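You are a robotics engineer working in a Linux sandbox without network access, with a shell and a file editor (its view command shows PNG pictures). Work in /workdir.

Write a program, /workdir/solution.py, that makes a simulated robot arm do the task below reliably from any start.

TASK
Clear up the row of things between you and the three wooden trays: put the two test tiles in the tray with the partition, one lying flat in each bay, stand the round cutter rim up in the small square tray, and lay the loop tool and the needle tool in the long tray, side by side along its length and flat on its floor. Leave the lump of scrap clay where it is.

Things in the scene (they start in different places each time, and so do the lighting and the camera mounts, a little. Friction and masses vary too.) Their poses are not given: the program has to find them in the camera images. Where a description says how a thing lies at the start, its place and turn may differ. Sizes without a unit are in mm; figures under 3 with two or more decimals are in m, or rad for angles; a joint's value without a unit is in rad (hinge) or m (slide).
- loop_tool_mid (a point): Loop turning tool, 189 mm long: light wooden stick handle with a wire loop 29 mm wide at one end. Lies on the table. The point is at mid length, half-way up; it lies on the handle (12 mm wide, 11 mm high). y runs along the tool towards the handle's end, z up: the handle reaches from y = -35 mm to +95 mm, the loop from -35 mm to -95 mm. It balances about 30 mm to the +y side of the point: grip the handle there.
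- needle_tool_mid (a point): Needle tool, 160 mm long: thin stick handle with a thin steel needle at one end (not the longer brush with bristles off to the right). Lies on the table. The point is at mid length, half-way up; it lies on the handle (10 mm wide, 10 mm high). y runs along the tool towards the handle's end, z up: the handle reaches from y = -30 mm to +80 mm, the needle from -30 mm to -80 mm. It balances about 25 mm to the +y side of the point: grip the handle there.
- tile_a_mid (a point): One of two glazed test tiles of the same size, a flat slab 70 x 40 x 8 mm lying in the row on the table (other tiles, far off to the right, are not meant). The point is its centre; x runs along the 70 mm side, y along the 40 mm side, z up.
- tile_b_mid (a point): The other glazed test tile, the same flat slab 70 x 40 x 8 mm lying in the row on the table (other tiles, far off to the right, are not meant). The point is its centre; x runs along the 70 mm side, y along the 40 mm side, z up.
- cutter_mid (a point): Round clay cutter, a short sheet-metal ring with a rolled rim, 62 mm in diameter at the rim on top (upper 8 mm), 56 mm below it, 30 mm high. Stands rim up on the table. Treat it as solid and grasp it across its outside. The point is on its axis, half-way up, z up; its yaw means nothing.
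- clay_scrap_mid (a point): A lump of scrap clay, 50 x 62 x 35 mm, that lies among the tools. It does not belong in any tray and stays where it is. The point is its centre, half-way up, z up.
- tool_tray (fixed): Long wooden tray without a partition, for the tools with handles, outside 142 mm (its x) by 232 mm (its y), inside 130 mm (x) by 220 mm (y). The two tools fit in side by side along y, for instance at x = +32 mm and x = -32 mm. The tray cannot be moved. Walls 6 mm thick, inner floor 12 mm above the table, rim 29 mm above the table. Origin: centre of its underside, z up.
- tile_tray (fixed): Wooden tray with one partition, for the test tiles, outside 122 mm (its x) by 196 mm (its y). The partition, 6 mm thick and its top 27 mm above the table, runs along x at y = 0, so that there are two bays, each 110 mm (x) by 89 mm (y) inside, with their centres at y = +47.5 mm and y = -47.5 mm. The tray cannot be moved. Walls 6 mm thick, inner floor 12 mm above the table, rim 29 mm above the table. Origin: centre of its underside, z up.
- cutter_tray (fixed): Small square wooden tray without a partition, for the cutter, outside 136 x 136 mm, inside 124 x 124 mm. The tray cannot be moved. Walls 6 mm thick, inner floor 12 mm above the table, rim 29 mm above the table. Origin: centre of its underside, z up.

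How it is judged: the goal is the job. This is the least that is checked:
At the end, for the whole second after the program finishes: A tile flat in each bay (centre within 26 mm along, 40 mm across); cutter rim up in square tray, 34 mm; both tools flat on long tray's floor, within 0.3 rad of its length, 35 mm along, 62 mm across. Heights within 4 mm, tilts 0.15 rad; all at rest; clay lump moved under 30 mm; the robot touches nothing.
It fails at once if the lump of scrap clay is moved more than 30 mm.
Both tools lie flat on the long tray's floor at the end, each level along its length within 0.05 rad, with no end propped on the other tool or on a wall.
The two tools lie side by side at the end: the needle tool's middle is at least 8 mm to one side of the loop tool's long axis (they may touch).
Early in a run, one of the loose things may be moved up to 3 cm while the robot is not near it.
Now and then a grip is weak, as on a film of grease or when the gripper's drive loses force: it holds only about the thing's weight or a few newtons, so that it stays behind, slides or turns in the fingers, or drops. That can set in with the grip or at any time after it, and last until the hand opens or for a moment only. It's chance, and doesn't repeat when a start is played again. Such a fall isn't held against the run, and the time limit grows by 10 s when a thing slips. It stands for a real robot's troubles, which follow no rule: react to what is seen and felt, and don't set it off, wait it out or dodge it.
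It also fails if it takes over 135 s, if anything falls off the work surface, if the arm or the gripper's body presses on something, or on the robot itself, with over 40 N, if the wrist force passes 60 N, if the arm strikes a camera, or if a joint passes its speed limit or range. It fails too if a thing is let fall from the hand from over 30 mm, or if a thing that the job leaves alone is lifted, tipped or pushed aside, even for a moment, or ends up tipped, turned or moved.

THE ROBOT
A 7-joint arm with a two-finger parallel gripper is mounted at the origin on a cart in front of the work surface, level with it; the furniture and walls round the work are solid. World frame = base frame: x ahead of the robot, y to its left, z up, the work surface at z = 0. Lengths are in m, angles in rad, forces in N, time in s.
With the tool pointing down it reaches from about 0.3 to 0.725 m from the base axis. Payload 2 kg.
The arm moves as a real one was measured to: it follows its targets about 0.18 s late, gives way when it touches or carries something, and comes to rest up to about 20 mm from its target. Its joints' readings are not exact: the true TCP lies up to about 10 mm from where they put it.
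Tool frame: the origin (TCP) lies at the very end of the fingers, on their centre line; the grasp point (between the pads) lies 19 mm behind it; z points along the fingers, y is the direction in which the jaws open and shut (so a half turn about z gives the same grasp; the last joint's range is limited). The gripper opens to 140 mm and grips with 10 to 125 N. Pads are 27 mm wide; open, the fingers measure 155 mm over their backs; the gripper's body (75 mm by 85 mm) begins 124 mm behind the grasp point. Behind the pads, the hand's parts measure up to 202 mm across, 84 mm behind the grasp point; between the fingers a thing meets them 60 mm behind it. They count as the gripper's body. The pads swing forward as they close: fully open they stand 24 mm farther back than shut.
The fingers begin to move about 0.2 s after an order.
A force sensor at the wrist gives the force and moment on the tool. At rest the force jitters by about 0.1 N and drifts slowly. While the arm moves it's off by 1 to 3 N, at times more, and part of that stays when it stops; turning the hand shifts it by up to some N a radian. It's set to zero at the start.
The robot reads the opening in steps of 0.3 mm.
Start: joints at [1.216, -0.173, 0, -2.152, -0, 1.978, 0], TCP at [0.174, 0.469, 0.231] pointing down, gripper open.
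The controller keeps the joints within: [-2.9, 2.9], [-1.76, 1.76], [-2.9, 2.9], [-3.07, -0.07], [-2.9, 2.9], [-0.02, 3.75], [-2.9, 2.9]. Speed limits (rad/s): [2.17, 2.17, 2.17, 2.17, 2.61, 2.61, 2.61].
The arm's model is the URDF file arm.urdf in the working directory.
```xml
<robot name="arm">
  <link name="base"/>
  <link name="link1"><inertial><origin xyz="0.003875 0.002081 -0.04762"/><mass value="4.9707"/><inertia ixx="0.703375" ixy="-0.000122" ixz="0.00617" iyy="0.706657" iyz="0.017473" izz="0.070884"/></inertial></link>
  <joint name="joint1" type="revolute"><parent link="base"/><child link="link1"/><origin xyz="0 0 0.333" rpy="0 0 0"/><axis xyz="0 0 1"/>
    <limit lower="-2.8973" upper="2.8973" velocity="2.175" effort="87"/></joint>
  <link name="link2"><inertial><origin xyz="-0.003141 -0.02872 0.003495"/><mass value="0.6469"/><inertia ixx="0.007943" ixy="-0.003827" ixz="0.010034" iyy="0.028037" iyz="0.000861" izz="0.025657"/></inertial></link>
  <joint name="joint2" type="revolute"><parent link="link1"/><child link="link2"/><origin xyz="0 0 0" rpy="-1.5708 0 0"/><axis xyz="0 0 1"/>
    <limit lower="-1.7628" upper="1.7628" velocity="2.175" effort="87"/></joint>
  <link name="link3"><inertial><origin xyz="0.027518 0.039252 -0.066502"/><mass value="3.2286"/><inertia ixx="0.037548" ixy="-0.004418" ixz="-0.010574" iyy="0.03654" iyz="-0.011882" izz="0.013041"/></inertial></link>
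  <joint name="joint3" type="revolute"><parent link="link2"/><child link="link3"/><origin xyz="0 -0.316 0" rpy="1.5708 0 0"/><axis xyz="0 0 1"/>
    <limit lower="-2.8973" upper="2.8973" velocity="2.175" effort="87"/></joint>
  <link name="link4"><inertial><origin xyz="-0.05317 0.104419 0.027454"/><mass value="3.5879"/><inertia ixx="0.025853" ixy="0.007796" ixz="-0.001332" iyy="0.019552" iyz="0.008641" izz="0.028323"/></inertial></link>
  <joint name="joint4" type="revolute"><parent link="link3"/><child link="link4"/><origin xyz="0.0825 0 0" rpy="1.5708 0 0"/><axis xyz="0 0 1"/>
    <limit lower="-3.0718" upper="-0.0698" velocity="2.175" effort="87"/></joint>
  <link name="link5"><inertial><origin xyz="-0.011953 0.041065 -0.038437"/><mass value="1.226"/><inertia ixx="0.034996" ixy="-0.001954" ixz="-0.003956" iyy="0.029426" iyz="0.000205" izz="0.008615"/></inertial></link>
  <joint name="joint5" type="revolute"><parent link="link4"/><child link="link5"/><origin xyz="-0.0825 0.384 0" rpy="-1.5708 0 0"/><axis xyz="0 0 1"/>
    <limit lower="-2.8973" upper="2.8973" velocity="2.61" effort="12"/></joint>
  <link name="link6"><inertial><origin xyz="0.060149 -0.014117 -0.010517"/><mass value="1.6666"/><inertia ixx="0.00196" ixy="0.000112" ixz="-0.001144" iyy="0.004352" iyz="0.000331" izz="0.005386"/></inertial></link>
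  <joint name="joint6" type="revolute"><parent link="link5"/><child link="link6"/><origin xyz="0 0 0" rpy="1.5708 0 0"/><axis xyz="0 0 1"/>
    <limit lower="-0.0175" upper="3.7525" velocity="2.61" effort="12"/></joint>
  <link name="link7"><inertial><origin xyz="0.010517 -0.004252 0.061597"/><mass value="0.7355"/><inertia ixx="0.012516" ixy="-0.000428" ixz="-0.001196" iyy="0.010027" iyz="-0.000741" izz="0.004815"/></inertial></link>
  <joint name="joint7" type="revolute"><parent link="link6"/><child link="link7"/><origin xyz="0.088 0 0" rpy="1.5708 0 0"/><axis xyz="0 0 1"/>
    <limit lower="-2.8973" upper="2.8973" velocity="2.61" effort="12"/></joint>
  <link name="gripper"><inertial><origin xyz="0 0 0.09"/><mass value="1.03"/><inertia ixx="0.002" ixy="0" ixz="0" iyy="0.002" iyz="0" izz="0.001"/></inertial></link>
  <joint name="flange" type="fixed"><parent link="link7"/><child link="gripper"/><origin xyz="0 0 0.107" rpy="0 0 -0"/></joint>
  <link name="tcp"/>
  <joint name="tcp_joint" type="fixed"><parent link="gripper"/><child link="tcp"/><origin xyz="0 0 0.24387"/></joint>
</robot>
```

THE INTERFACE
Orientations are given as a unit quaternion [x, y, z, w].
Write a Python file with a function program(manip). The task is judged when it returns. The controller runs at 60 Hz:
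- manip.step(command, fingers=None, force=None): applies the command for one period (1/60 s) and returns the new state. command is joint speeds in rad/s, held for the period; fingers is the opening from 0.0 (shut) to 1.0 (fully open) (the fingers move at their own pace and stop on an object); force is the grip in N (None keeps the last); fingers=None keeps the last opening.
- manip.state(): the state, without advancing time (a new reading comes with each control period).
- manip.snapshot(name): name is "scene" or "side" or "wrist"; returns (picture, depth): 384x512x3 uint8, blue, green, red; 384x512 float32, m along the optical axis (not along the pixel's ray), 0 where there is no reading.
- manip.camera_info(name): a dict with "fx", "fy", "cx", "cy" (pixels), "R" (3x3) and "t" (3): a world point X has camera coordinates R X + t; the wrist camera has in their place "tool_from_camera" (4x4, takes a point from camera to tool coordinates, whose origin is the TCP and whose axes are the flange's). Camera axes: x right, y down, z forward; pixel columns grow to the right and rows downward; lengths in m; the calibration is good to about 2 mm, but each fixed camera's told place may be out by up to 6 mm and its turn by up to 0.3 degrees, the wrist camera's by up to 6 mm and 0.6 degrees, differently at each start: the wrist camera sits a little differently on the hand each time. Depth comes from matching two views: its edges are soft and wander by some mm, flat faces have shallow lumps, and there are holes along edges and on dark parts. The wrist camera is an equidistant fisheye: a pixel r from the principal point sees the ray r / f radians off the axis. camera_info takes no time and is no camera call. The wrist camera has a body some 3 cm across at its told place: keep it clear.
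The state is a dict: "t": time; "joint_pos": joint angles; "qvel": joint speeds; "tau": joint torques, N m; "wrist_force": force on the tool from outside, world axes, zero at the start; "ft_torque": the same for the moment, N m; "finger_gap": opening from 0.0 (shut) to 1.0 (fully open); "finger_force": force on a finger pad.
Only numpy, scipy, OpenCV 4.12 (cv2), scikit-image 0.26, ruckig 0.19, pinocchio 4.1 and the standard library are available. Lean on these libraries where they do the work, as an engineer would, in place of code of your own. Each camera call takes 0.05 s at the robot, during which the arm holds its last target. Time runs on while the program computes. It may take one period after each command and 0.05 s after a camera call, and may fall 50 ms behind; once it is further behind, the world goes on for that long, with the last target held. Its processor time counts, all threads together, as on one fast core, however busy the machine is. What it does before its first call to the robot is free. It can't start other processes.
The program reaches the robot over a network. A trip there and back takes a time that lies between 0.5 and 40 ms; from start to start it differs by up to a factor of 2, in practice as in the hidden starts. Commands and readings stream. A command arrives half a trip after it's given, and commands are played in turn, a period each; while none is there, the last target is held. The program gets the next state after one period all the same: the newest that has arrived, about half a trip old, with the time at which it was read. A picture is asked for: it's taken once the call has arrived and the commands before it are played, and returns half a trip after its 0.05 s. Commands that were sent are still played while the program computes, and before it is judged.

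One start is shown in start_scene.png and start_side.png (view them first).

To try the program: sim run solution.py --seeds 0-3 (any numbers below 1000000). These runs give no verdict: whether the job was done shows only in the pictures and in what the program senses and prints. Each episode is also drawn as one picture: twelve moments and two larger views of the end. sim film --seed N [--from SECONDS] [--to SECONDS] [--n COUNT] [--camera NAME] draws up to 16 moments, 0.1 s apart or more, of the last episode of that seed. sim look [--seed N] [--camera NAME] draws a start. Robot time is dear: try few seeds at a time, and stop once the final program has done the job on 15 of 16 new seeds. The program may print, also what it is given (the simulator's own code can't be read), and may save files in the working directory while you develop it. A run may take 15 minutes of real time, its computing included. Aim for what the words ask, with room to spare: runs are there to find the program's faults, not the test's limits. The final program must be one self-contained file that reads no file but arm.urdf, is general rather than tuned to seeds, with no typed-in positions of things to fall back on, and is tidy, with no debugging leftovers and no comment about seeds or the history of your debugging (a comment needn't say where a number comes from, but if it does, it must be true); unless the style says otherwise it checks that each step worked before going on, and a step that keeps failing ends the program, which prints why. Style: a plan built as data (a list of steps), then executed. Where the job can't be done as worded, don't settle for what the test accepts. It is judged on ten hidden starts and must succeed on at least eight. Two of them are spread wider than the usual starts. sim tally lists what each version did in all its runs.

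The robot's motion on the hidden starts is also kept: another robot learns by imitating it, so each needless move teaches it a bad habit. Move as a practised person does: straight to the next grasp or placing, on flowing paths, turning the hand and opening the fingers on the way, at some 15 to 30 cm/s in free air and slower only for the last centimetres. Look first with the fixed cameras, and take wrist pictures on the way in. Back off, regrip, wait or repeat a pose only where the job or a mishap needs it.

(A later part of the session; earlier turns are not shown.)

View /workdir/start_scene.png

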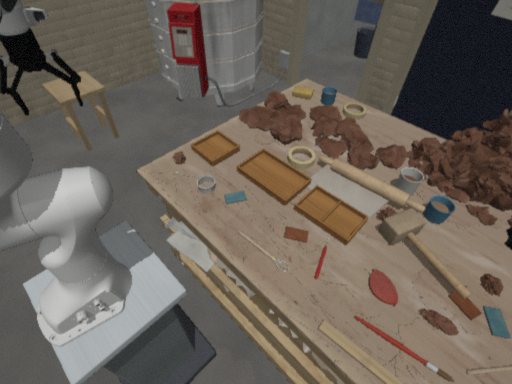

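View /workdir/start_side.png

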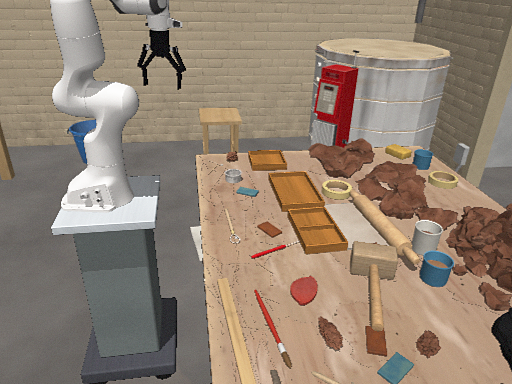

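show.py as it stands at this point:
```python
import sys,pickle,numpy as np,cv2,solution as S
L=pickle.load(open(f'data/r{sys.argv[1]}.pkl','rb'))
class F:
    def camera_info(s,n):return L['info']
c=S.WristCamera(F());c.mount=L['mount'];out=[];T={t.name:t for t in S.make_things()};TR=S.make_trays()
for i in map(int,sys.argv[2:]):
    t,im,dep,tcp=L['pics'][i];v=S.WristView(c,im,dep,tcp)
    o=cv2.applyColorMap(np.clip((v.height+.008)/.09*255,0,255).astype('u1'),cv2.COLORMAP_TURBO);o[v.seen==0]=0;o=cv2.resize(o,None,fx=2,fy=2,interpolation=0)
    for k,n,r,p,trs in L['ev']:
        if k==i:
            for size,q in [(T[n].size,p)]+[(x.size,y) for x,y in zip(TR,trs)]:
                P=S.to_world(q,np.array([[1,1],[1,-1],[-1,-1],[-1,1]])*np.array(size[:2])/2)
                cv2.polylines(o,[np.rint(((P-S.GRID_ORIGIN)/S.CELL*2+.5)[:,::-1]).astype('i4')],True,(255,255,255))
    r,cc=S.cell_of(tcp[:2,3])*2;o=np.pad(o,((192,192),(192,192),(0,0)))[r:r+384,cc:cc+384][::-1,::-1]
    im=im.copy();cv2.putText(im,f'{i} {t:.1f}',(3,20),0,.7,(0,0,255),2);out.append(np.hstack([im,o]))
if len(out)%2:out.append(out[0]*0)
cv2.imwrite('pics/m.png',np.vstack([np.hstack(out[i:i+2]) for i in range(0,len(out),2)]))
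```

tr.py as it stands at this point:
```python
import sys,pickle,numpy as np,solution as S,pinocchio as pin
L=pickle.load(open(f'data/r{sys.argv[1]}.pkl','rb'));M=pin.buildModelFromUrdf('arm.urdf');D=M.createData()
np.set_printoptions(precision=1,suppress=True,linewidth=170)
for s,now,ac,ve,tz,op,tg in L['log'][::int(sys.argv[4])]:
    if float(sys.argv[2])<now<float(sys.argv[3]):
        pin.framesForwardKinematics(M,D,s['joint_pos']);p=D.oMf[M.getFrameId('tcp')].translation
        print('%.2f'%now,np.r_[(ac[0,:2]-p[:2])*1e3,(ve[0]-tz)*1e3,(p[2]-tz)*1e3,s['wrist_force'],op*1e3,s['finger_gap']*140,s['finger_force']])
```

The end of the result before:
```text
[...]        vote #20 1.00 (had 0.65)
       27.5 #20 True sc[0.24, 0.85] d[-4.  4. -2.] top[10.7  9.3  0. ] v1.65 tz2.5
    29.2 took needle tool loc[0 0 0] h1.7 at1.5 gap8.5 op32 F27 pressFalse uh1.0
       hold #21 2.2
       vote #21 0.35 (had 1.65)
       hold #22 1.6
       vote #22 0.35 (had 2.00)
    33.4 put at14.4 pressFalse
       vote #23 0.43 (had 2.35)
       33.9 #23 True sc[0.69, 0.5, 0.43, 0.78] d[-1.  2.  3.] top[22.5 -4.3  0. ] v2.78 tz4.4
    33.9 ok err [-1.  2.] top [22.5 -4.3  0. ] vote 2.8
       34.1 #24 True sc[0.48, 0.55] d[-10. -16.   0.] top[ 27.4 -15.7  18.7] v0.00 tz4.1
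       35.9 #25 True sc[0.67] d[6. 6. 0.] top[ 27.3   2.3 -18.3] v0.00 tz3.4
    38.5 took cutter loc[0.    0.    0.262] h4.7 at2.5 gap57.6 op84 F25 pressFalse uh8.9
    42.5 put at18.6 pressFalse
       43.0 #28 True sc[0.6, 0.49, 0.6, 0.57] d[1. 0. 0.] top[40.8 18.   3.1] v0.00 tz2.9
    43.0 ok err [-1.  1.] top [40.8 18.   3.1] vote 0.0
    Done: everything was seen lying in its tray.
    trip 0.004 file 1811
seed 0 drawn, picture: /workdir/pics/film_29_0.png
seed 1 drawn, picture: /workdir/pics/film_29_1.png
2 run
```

```bash
cd /workdir; python show.py 1810 15 16 17 18 19 22; cp pics/m.png pics/w.png; python show.py 1811 1 2 3 4 25 26 27 28;python tr.py 1811 35 38.6 4;  python tr.py 1810 16 17.4 3
```

View /workdir/pics/w.png

View /workdir/pics/m.png

```text
35.06 [-4.9 -0.1 68.3 65.8  0.6 -0.5 -0.8 84.  83.9  0. ]
35.13 [-4.   0.7 68.3 65.   0.5 -0.6  0.2 84.  83.9  0. ]
35.19 [-3.2  1.3 68.3 65.1 -0.4 -1.2 -1.1 84.  83.9  0. ]
35.26 [-2.7  1.7 68.3 66.  -0.3 -1.3 -0.6 84.  83.9  0. ]
35.33 [-2.5  1.5 68.3 67.1  0.5 -0.6 -0.3 84.  83.9  0. ]
35.39 [-2.5  0.9 68.3 68.2  0.4  1.  -0.2 84.  83.9  0. ]
35.46 [-2.6  0.2 68.3 68.8 -0.   0.9  1.4 84.  83.9  0. ]
35.53 [-2.7 -0.5 68.3 69.   0.3 -0.4  1.3 84.  83.9  0. ]
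35.59 [-2.7 -0.9 68.3 68.8 -0.9  0.4  0.5 84.  83.9  0. ]
35.66 [-2.4 -0.9 68.3 68.3 -0.3 -0.4  0.5 84.  83.9  0. ]
35.73 [-2.2 -0.5 68.3 67.8 -1.  -0.8  0.2 84.  83.9  0. ]
35.79 [-1.9  0.  68.3 67.4 -0.5 -0.2  0.5 84.  83.9  0. ]
35.86 [-1.8  0.5 68.3 67.3 -0.7  0.7 -0.2 84.  83.9  0. ]
35.93 [-1.9  0.6 68.3 67.4 -1.6  0.7  1.2 84.  83.9  0. ]
36.04 [-1.3  0.7 69.1 68.7 -1.3  0.3 -0.1 84.  83.9  0. ]
36.11 [ 0.   0.5 69.1 69.1 -2.  -0.6 -0.1 84.  83.9  0. ]
36.18 [ 0.5  0.5 69.1 69.3 -1.4  0.4  0.3 84.  83.9  0. ]
36.24 [ 0.6  0.6 69.1 69.4 -1.4  0.4 -0.2 84.  83.9  0. ]
36.31 [ 0.6  0.8 69.1 69.4 -0.8  0.  -0.8 84.  83.9  0. ]
36.38 [ 0.5  0.8 69.1 69.3 -0.7 -1.   0.5 84.  83.9  0. ]
36.44 [ 0.4  0.8 69.1 69.3 -1.6 -0.4  0.2 84.  83.9  0. ]
36.51 [ 0.2  0.7 69.1 69.4 -1.1 -0.2  0.7 84.  83.9  0. ]
36.58 [ 0.1  0.7 69.1 69.4 -1.4  0.1  0.8 84.  83.9  0. ]
36.64 [ 0.   0.7 69.1 69.4 -1.8 -0.1  0.5 84.  83.9  0. ]
36.71 [-0.   0.8 69.1 69.4 -0.3 -0.3  0.5 84.  83.9  0. ]
36.78 [-0.   0.9 69.1 69.4 -0.2  0.3 -0.2 84.  83.9  0. ]
36.84 [-0.   1.  69.1 69.4 -1.2 -0.5 -1.3 84.  83.9  0. ]
36.91 [-0.   1.2 68.9 69.3 -1.2 -0.6  0.5 84.  83.9  0. ]
36.98 [-0.   1.1 67.9 69.3 -1.2 -0.1  0.9 84.  83.9  0. ]
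37.04 [ 0.4  0.7 65.1 68.5 -1.  -0.6  1.  84.  83.9  0. ]
37.11 [ 0.8  0.2 60.1 65.9 -0.5  0.2  0.8 84.  83.9  0. ]
37.18 [ 1.1 -0.5 53.  60.9 -0.7  0.6  1.4 84.  83.9  0. ]
37.24 [ 1.3 -1.  44.5 53.5 -0.9 -0.2  1.2 84.  83.9  0. ]
37.31 [ 1.4 -1.1 35.5 44.6 -0.6  0.8  0.1 84.  83.9  0. ]
37.38 [ 1.3 -1.  26.8 34.9 -0.6  1.9  0.2 84.  83.9  0. ]
37.44 [ 0.9 -0.7 19.4 25.6 -1.1 -0.3  0.4 84.  83.9  0. ]
37.51 [ 0.3 -0.4 14.1 17.6  0.5  0.   0.2 84.  83.9  0. ]
37.58 [ 0.  -0.1 10.8 11.7  0.2  0.1 -0.6 84.  83.9  0. ]
37.64 [ 0.  -0.2  8.7  8.  -0.1  0.1 -0.4 84.  83.9  0. ]
37.71 [ 0.3 -0.4  7.   6.1 -0.8  0.1 -0.2 84.  83.9  0. ]
37.78 [ 0.5 -0.5  5.4  5.3 -0.5 -0.2 -0.1 84.  83.9  0. ]
37.84 [ 0.5 -0.5  3.7  4.9 -0.6 -0.3  0.5 84.  83.9  0. ]
37.91 [ 0.2 -0.3  2.1  4.3 -0.5  0.2  0.6 84.  83.9  0. ]
37.98 [-0.2 -0.   1.2  3.5 -0.7  0.2  0.3 84.  83.9  0. ]
38.04 [-0.4  0.1  1.   2.5 -0.8 -0.1 -0.1 84.  83.9  0. ]
38.11 [-0.1 -0.1  1.   2.1 -1.  -0.1  0.1  0.  83.9  0. ]
38.18 [-0.1 -0.1  1.   2.1 -0.6 -0.2  0.5  0.  83.9  0. ]
38.24 [-0.1 -0.1  1.   2.1 -0.4 -0.1  0.2  0.  83.9  0. ]
38.31 [-0.1 -0.1  1.   2.1 -0.4 -0.3  0.1  0.  74.   0. ]
38.38 [-0.1 -0.1  1.   2.1 -2.7  1.3 16.1  0.  58.  19.9]
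38.44 [-0.5  0.2  1.   2.6 -1.1  1.  -0.1  0.  57.6 25.1]
38.51 [-0.4  0.1  1.2  2.4 -0.5 -0.   2.4  0.  57.6 25.2]
38.58 [-0.4  0.1  2.6  2.4 -0.4  0.1  2.1  0.  57.6 25.2]
16.03 [-0.  -0.3 48.  54.8  1.3 -1.   1.  32.  32.1  0. ]
16.08 [ 0.3 -0.6 41.5 49.6  1.5 -1.5  0.5 32.  32.1  0. ]
16.13 [ 0.3 -0.7 34.9 43.8  1.4 -0.9 -0.2 32.  32.1  0. ]
16.18 [ 0.2 -0.6 28.5 37.6  0.6 -1.7  0.8 32.  32.1  0. ]
16.23 [ 0.  -0.4 22.7 31.2  1.1 -1.3 -0.7 32.  32.1  0. ]
16.28 [-0.3 -0.2 17.9 25.   0.9 -2.  -0.4 32.  32.1  0. ]
16.33 [-0.5  0.  14.4 19.4  1.5 -1.1 -0.6 32.  32.1  0. ]
16.38 [-0.7  0.2 12.  14.7  0.2 -1.9 -0.8 32.  32.1  0. ]
16.43 [-0.7  0.2 10.3 11.1  0.3 -2.2 -0.5 32.  32.1  0. ]
16.48 [-0.6  0.1  9.   8.6  1.2 -1.2 -0.8 32.  32.1  0. ]
16.53 [-0.3 -0.1  7.7  6.9  0.6 -0.9  0.  32.  32.1  0. ]
16.58 [-0.1 -0.3  6.5  5.9  0.8 -1.1 -0.2 32.  32.1  0. ]
16.63 [-0.1 -0.3  5.2  5.2  0.8 -1.2 -0.1 32.  32.1  0. ]
16.68 [-0.2 -0.3  4.   4.7  0.6 -0.9  0.1 32.  32.1  0. ]
16.73 [-0.4 -0.1  2.8  4.3  0.8 -0.9  0.3 32.  32.1  0. ]
16.78 [-0.6  0.1  2.2  3.9  0.8 -1.   0.1 32.  32.1  0. ]
16.83 [-0.8  0.3  2.   3.5  1.  -1.2 -0.1 32.  32.1  0. ]
16.88 [-0.8  0.3  2.   3.4  1.1 -1.2 -0.1  0.  32.1  0. ]
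16.93 [-0.8  0.2  2.   3.3  1.2 -1.4  0.3  0.  32.1  0. ]
16.98 [-0.8  0.2  2.   3.3  1.1 -1.3  0.2  0.  32.1  0. ]
17.03 [-0.8  0.2  2.   3.3  0.9 -1.3  0.3  0.  32.1  0. ]
17.08 [-0.8  0.2  2.   3.3  1.  -1.4  0.3  0.  25.9  0. ]
17.13 [-0.8  0.3  2.   3.3  0.9 -1.2  0.3  0.  14.   0. ]
17.18 [-0.9  0.3  2.   3.6  1.1 -1.4  1.3  0.   8.5 26.3]
17.23 [-0.8  0.3  2.   3.4  0.3 -1.2  3.5  0.   8.5 26.6]
17.28 [-0.8  0.3  2.   3.4  1.1 -1.1  1.   0.   8.5 26.3]
17.33 [-0.9  0.3  2.5  3.4  1.  -1.2  1.8  0.   8.5 26.4]
17.38 [-0.8  0.3  4.3  3.4  1.3 -1.4  1.3  0.   8.5 26.4]
```

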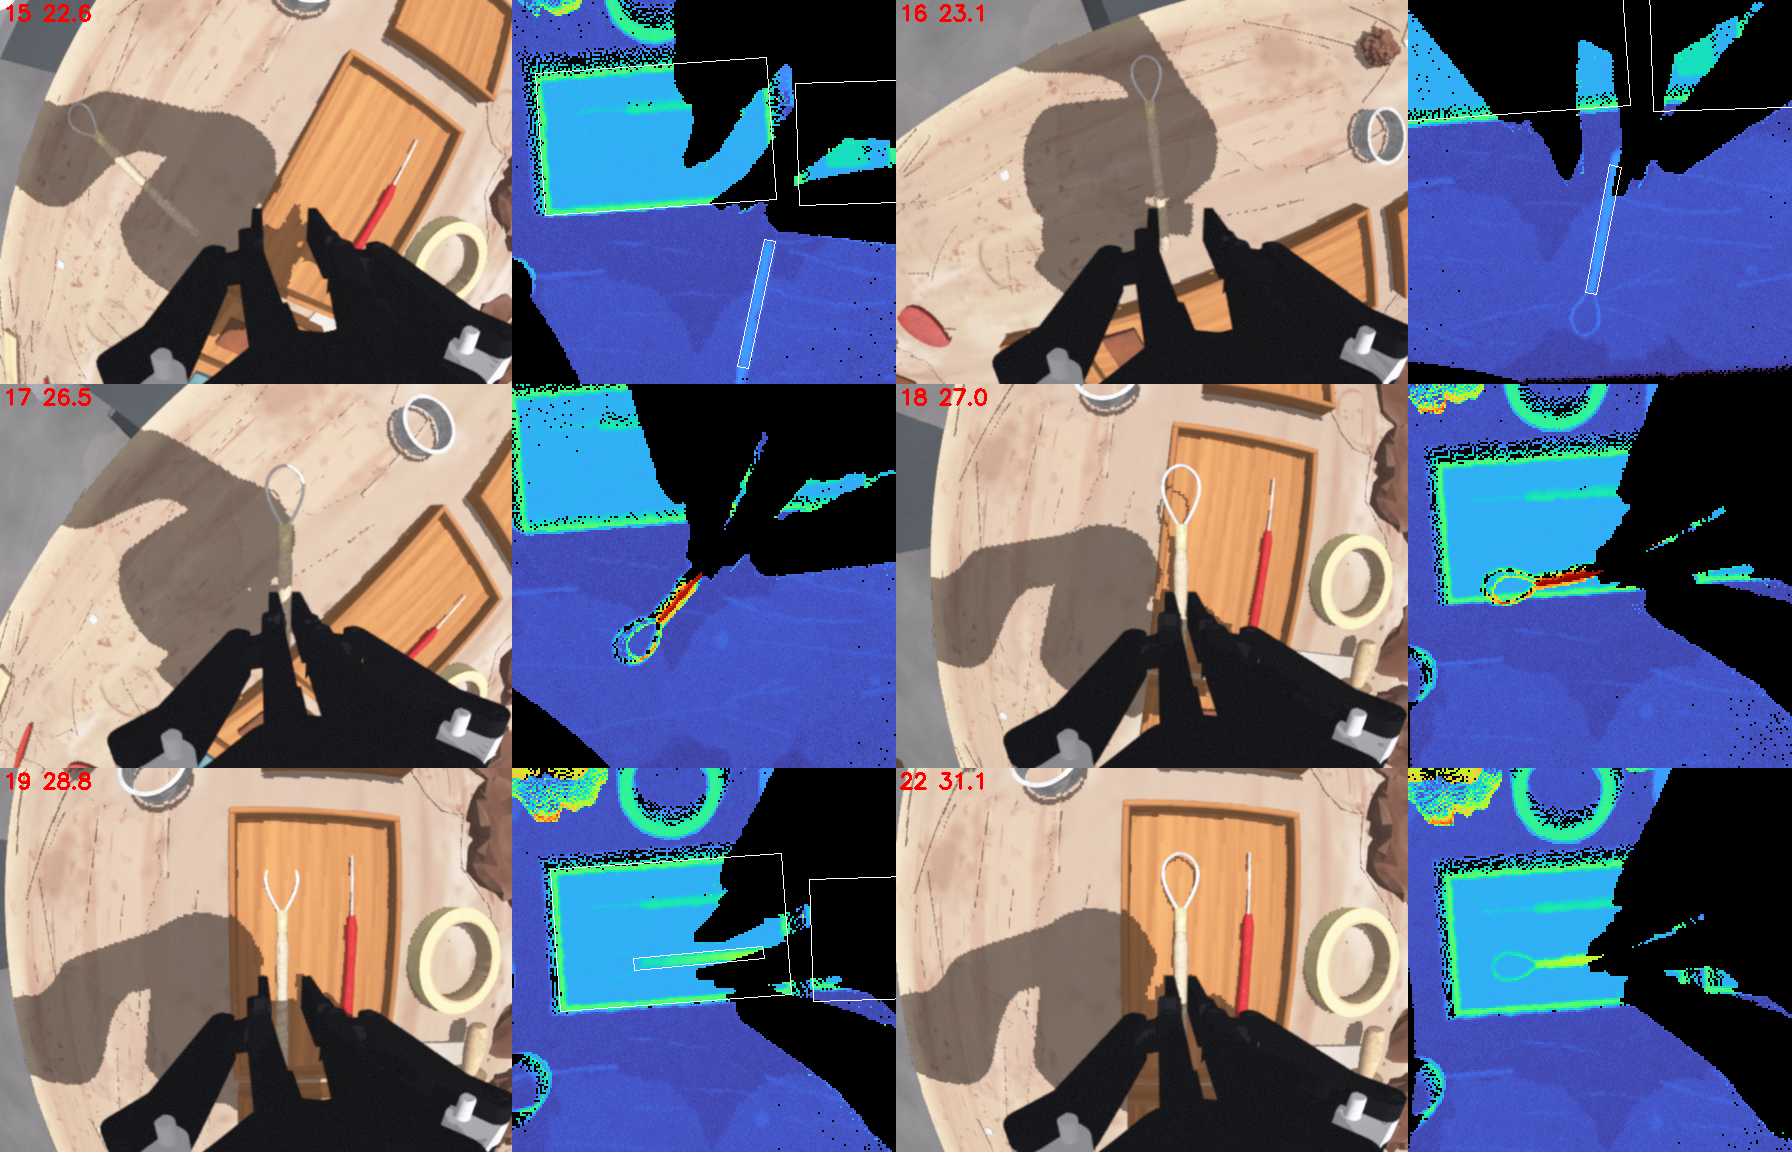

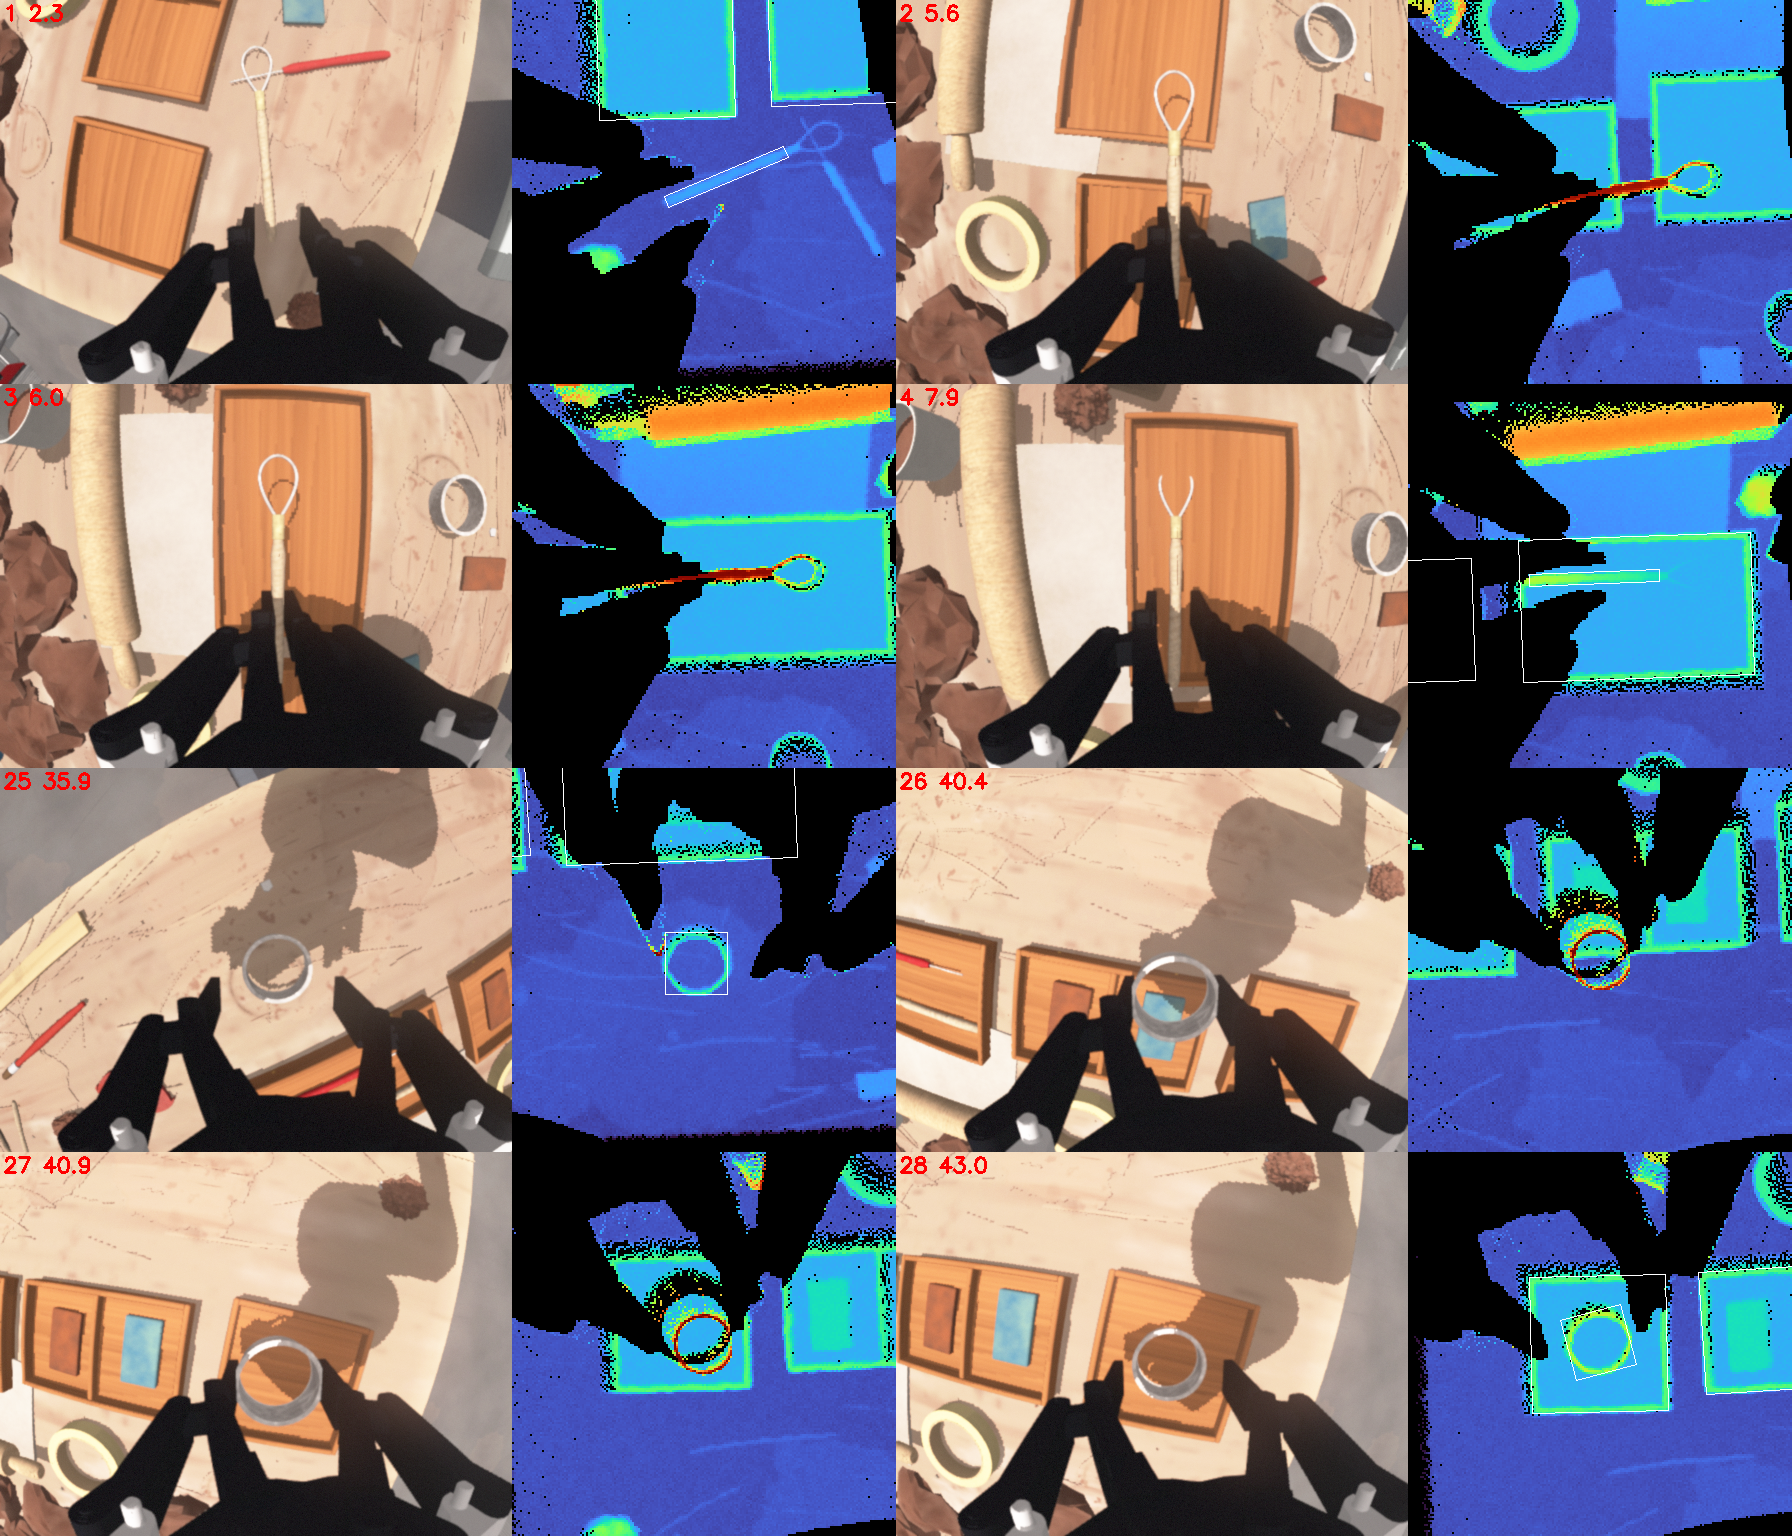

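```bash
cd /workdir; cat > a7.py <<'E'
import sys,pickle,numpy as np,cv2,solution as S
out=[]
for f,i in((1811,1),(1811,0),(1811,19),(1810,10)):
    L=pickle.load(open(f'data/r{f}.pkl','rb'))
    class F:
        def camera_info(s,n):return L['info']
    c=S.WristCamera(F());c.mount=L['mount'];t,im,dep,tcp=L['pics'][i];v=S.WristView(c,im,dep,tcp)
    p=[e for e in L['ev'] if e[0]==i][0][3]
    W=S.to_world(p,S.lattice(S.span(-.14,.14,.0002),S.span(-.02,.02,.0002)));px=c.project(np.dstack([W,np.full(W.shape[:2],.0055+v.table_z)]),v.world_from_camera).astype('f')
    o=cv2.remap(im,px[1].T.copy(),px[0].T.copy(),cv2.INTER_CUBIC);o[:25,::50]=0;o[:50,700]=0;out.append(o)
cv2.imwrite('pics/m.png',np.vstack(out))
E
python a7.py
```

View /workdir/pics/m.png

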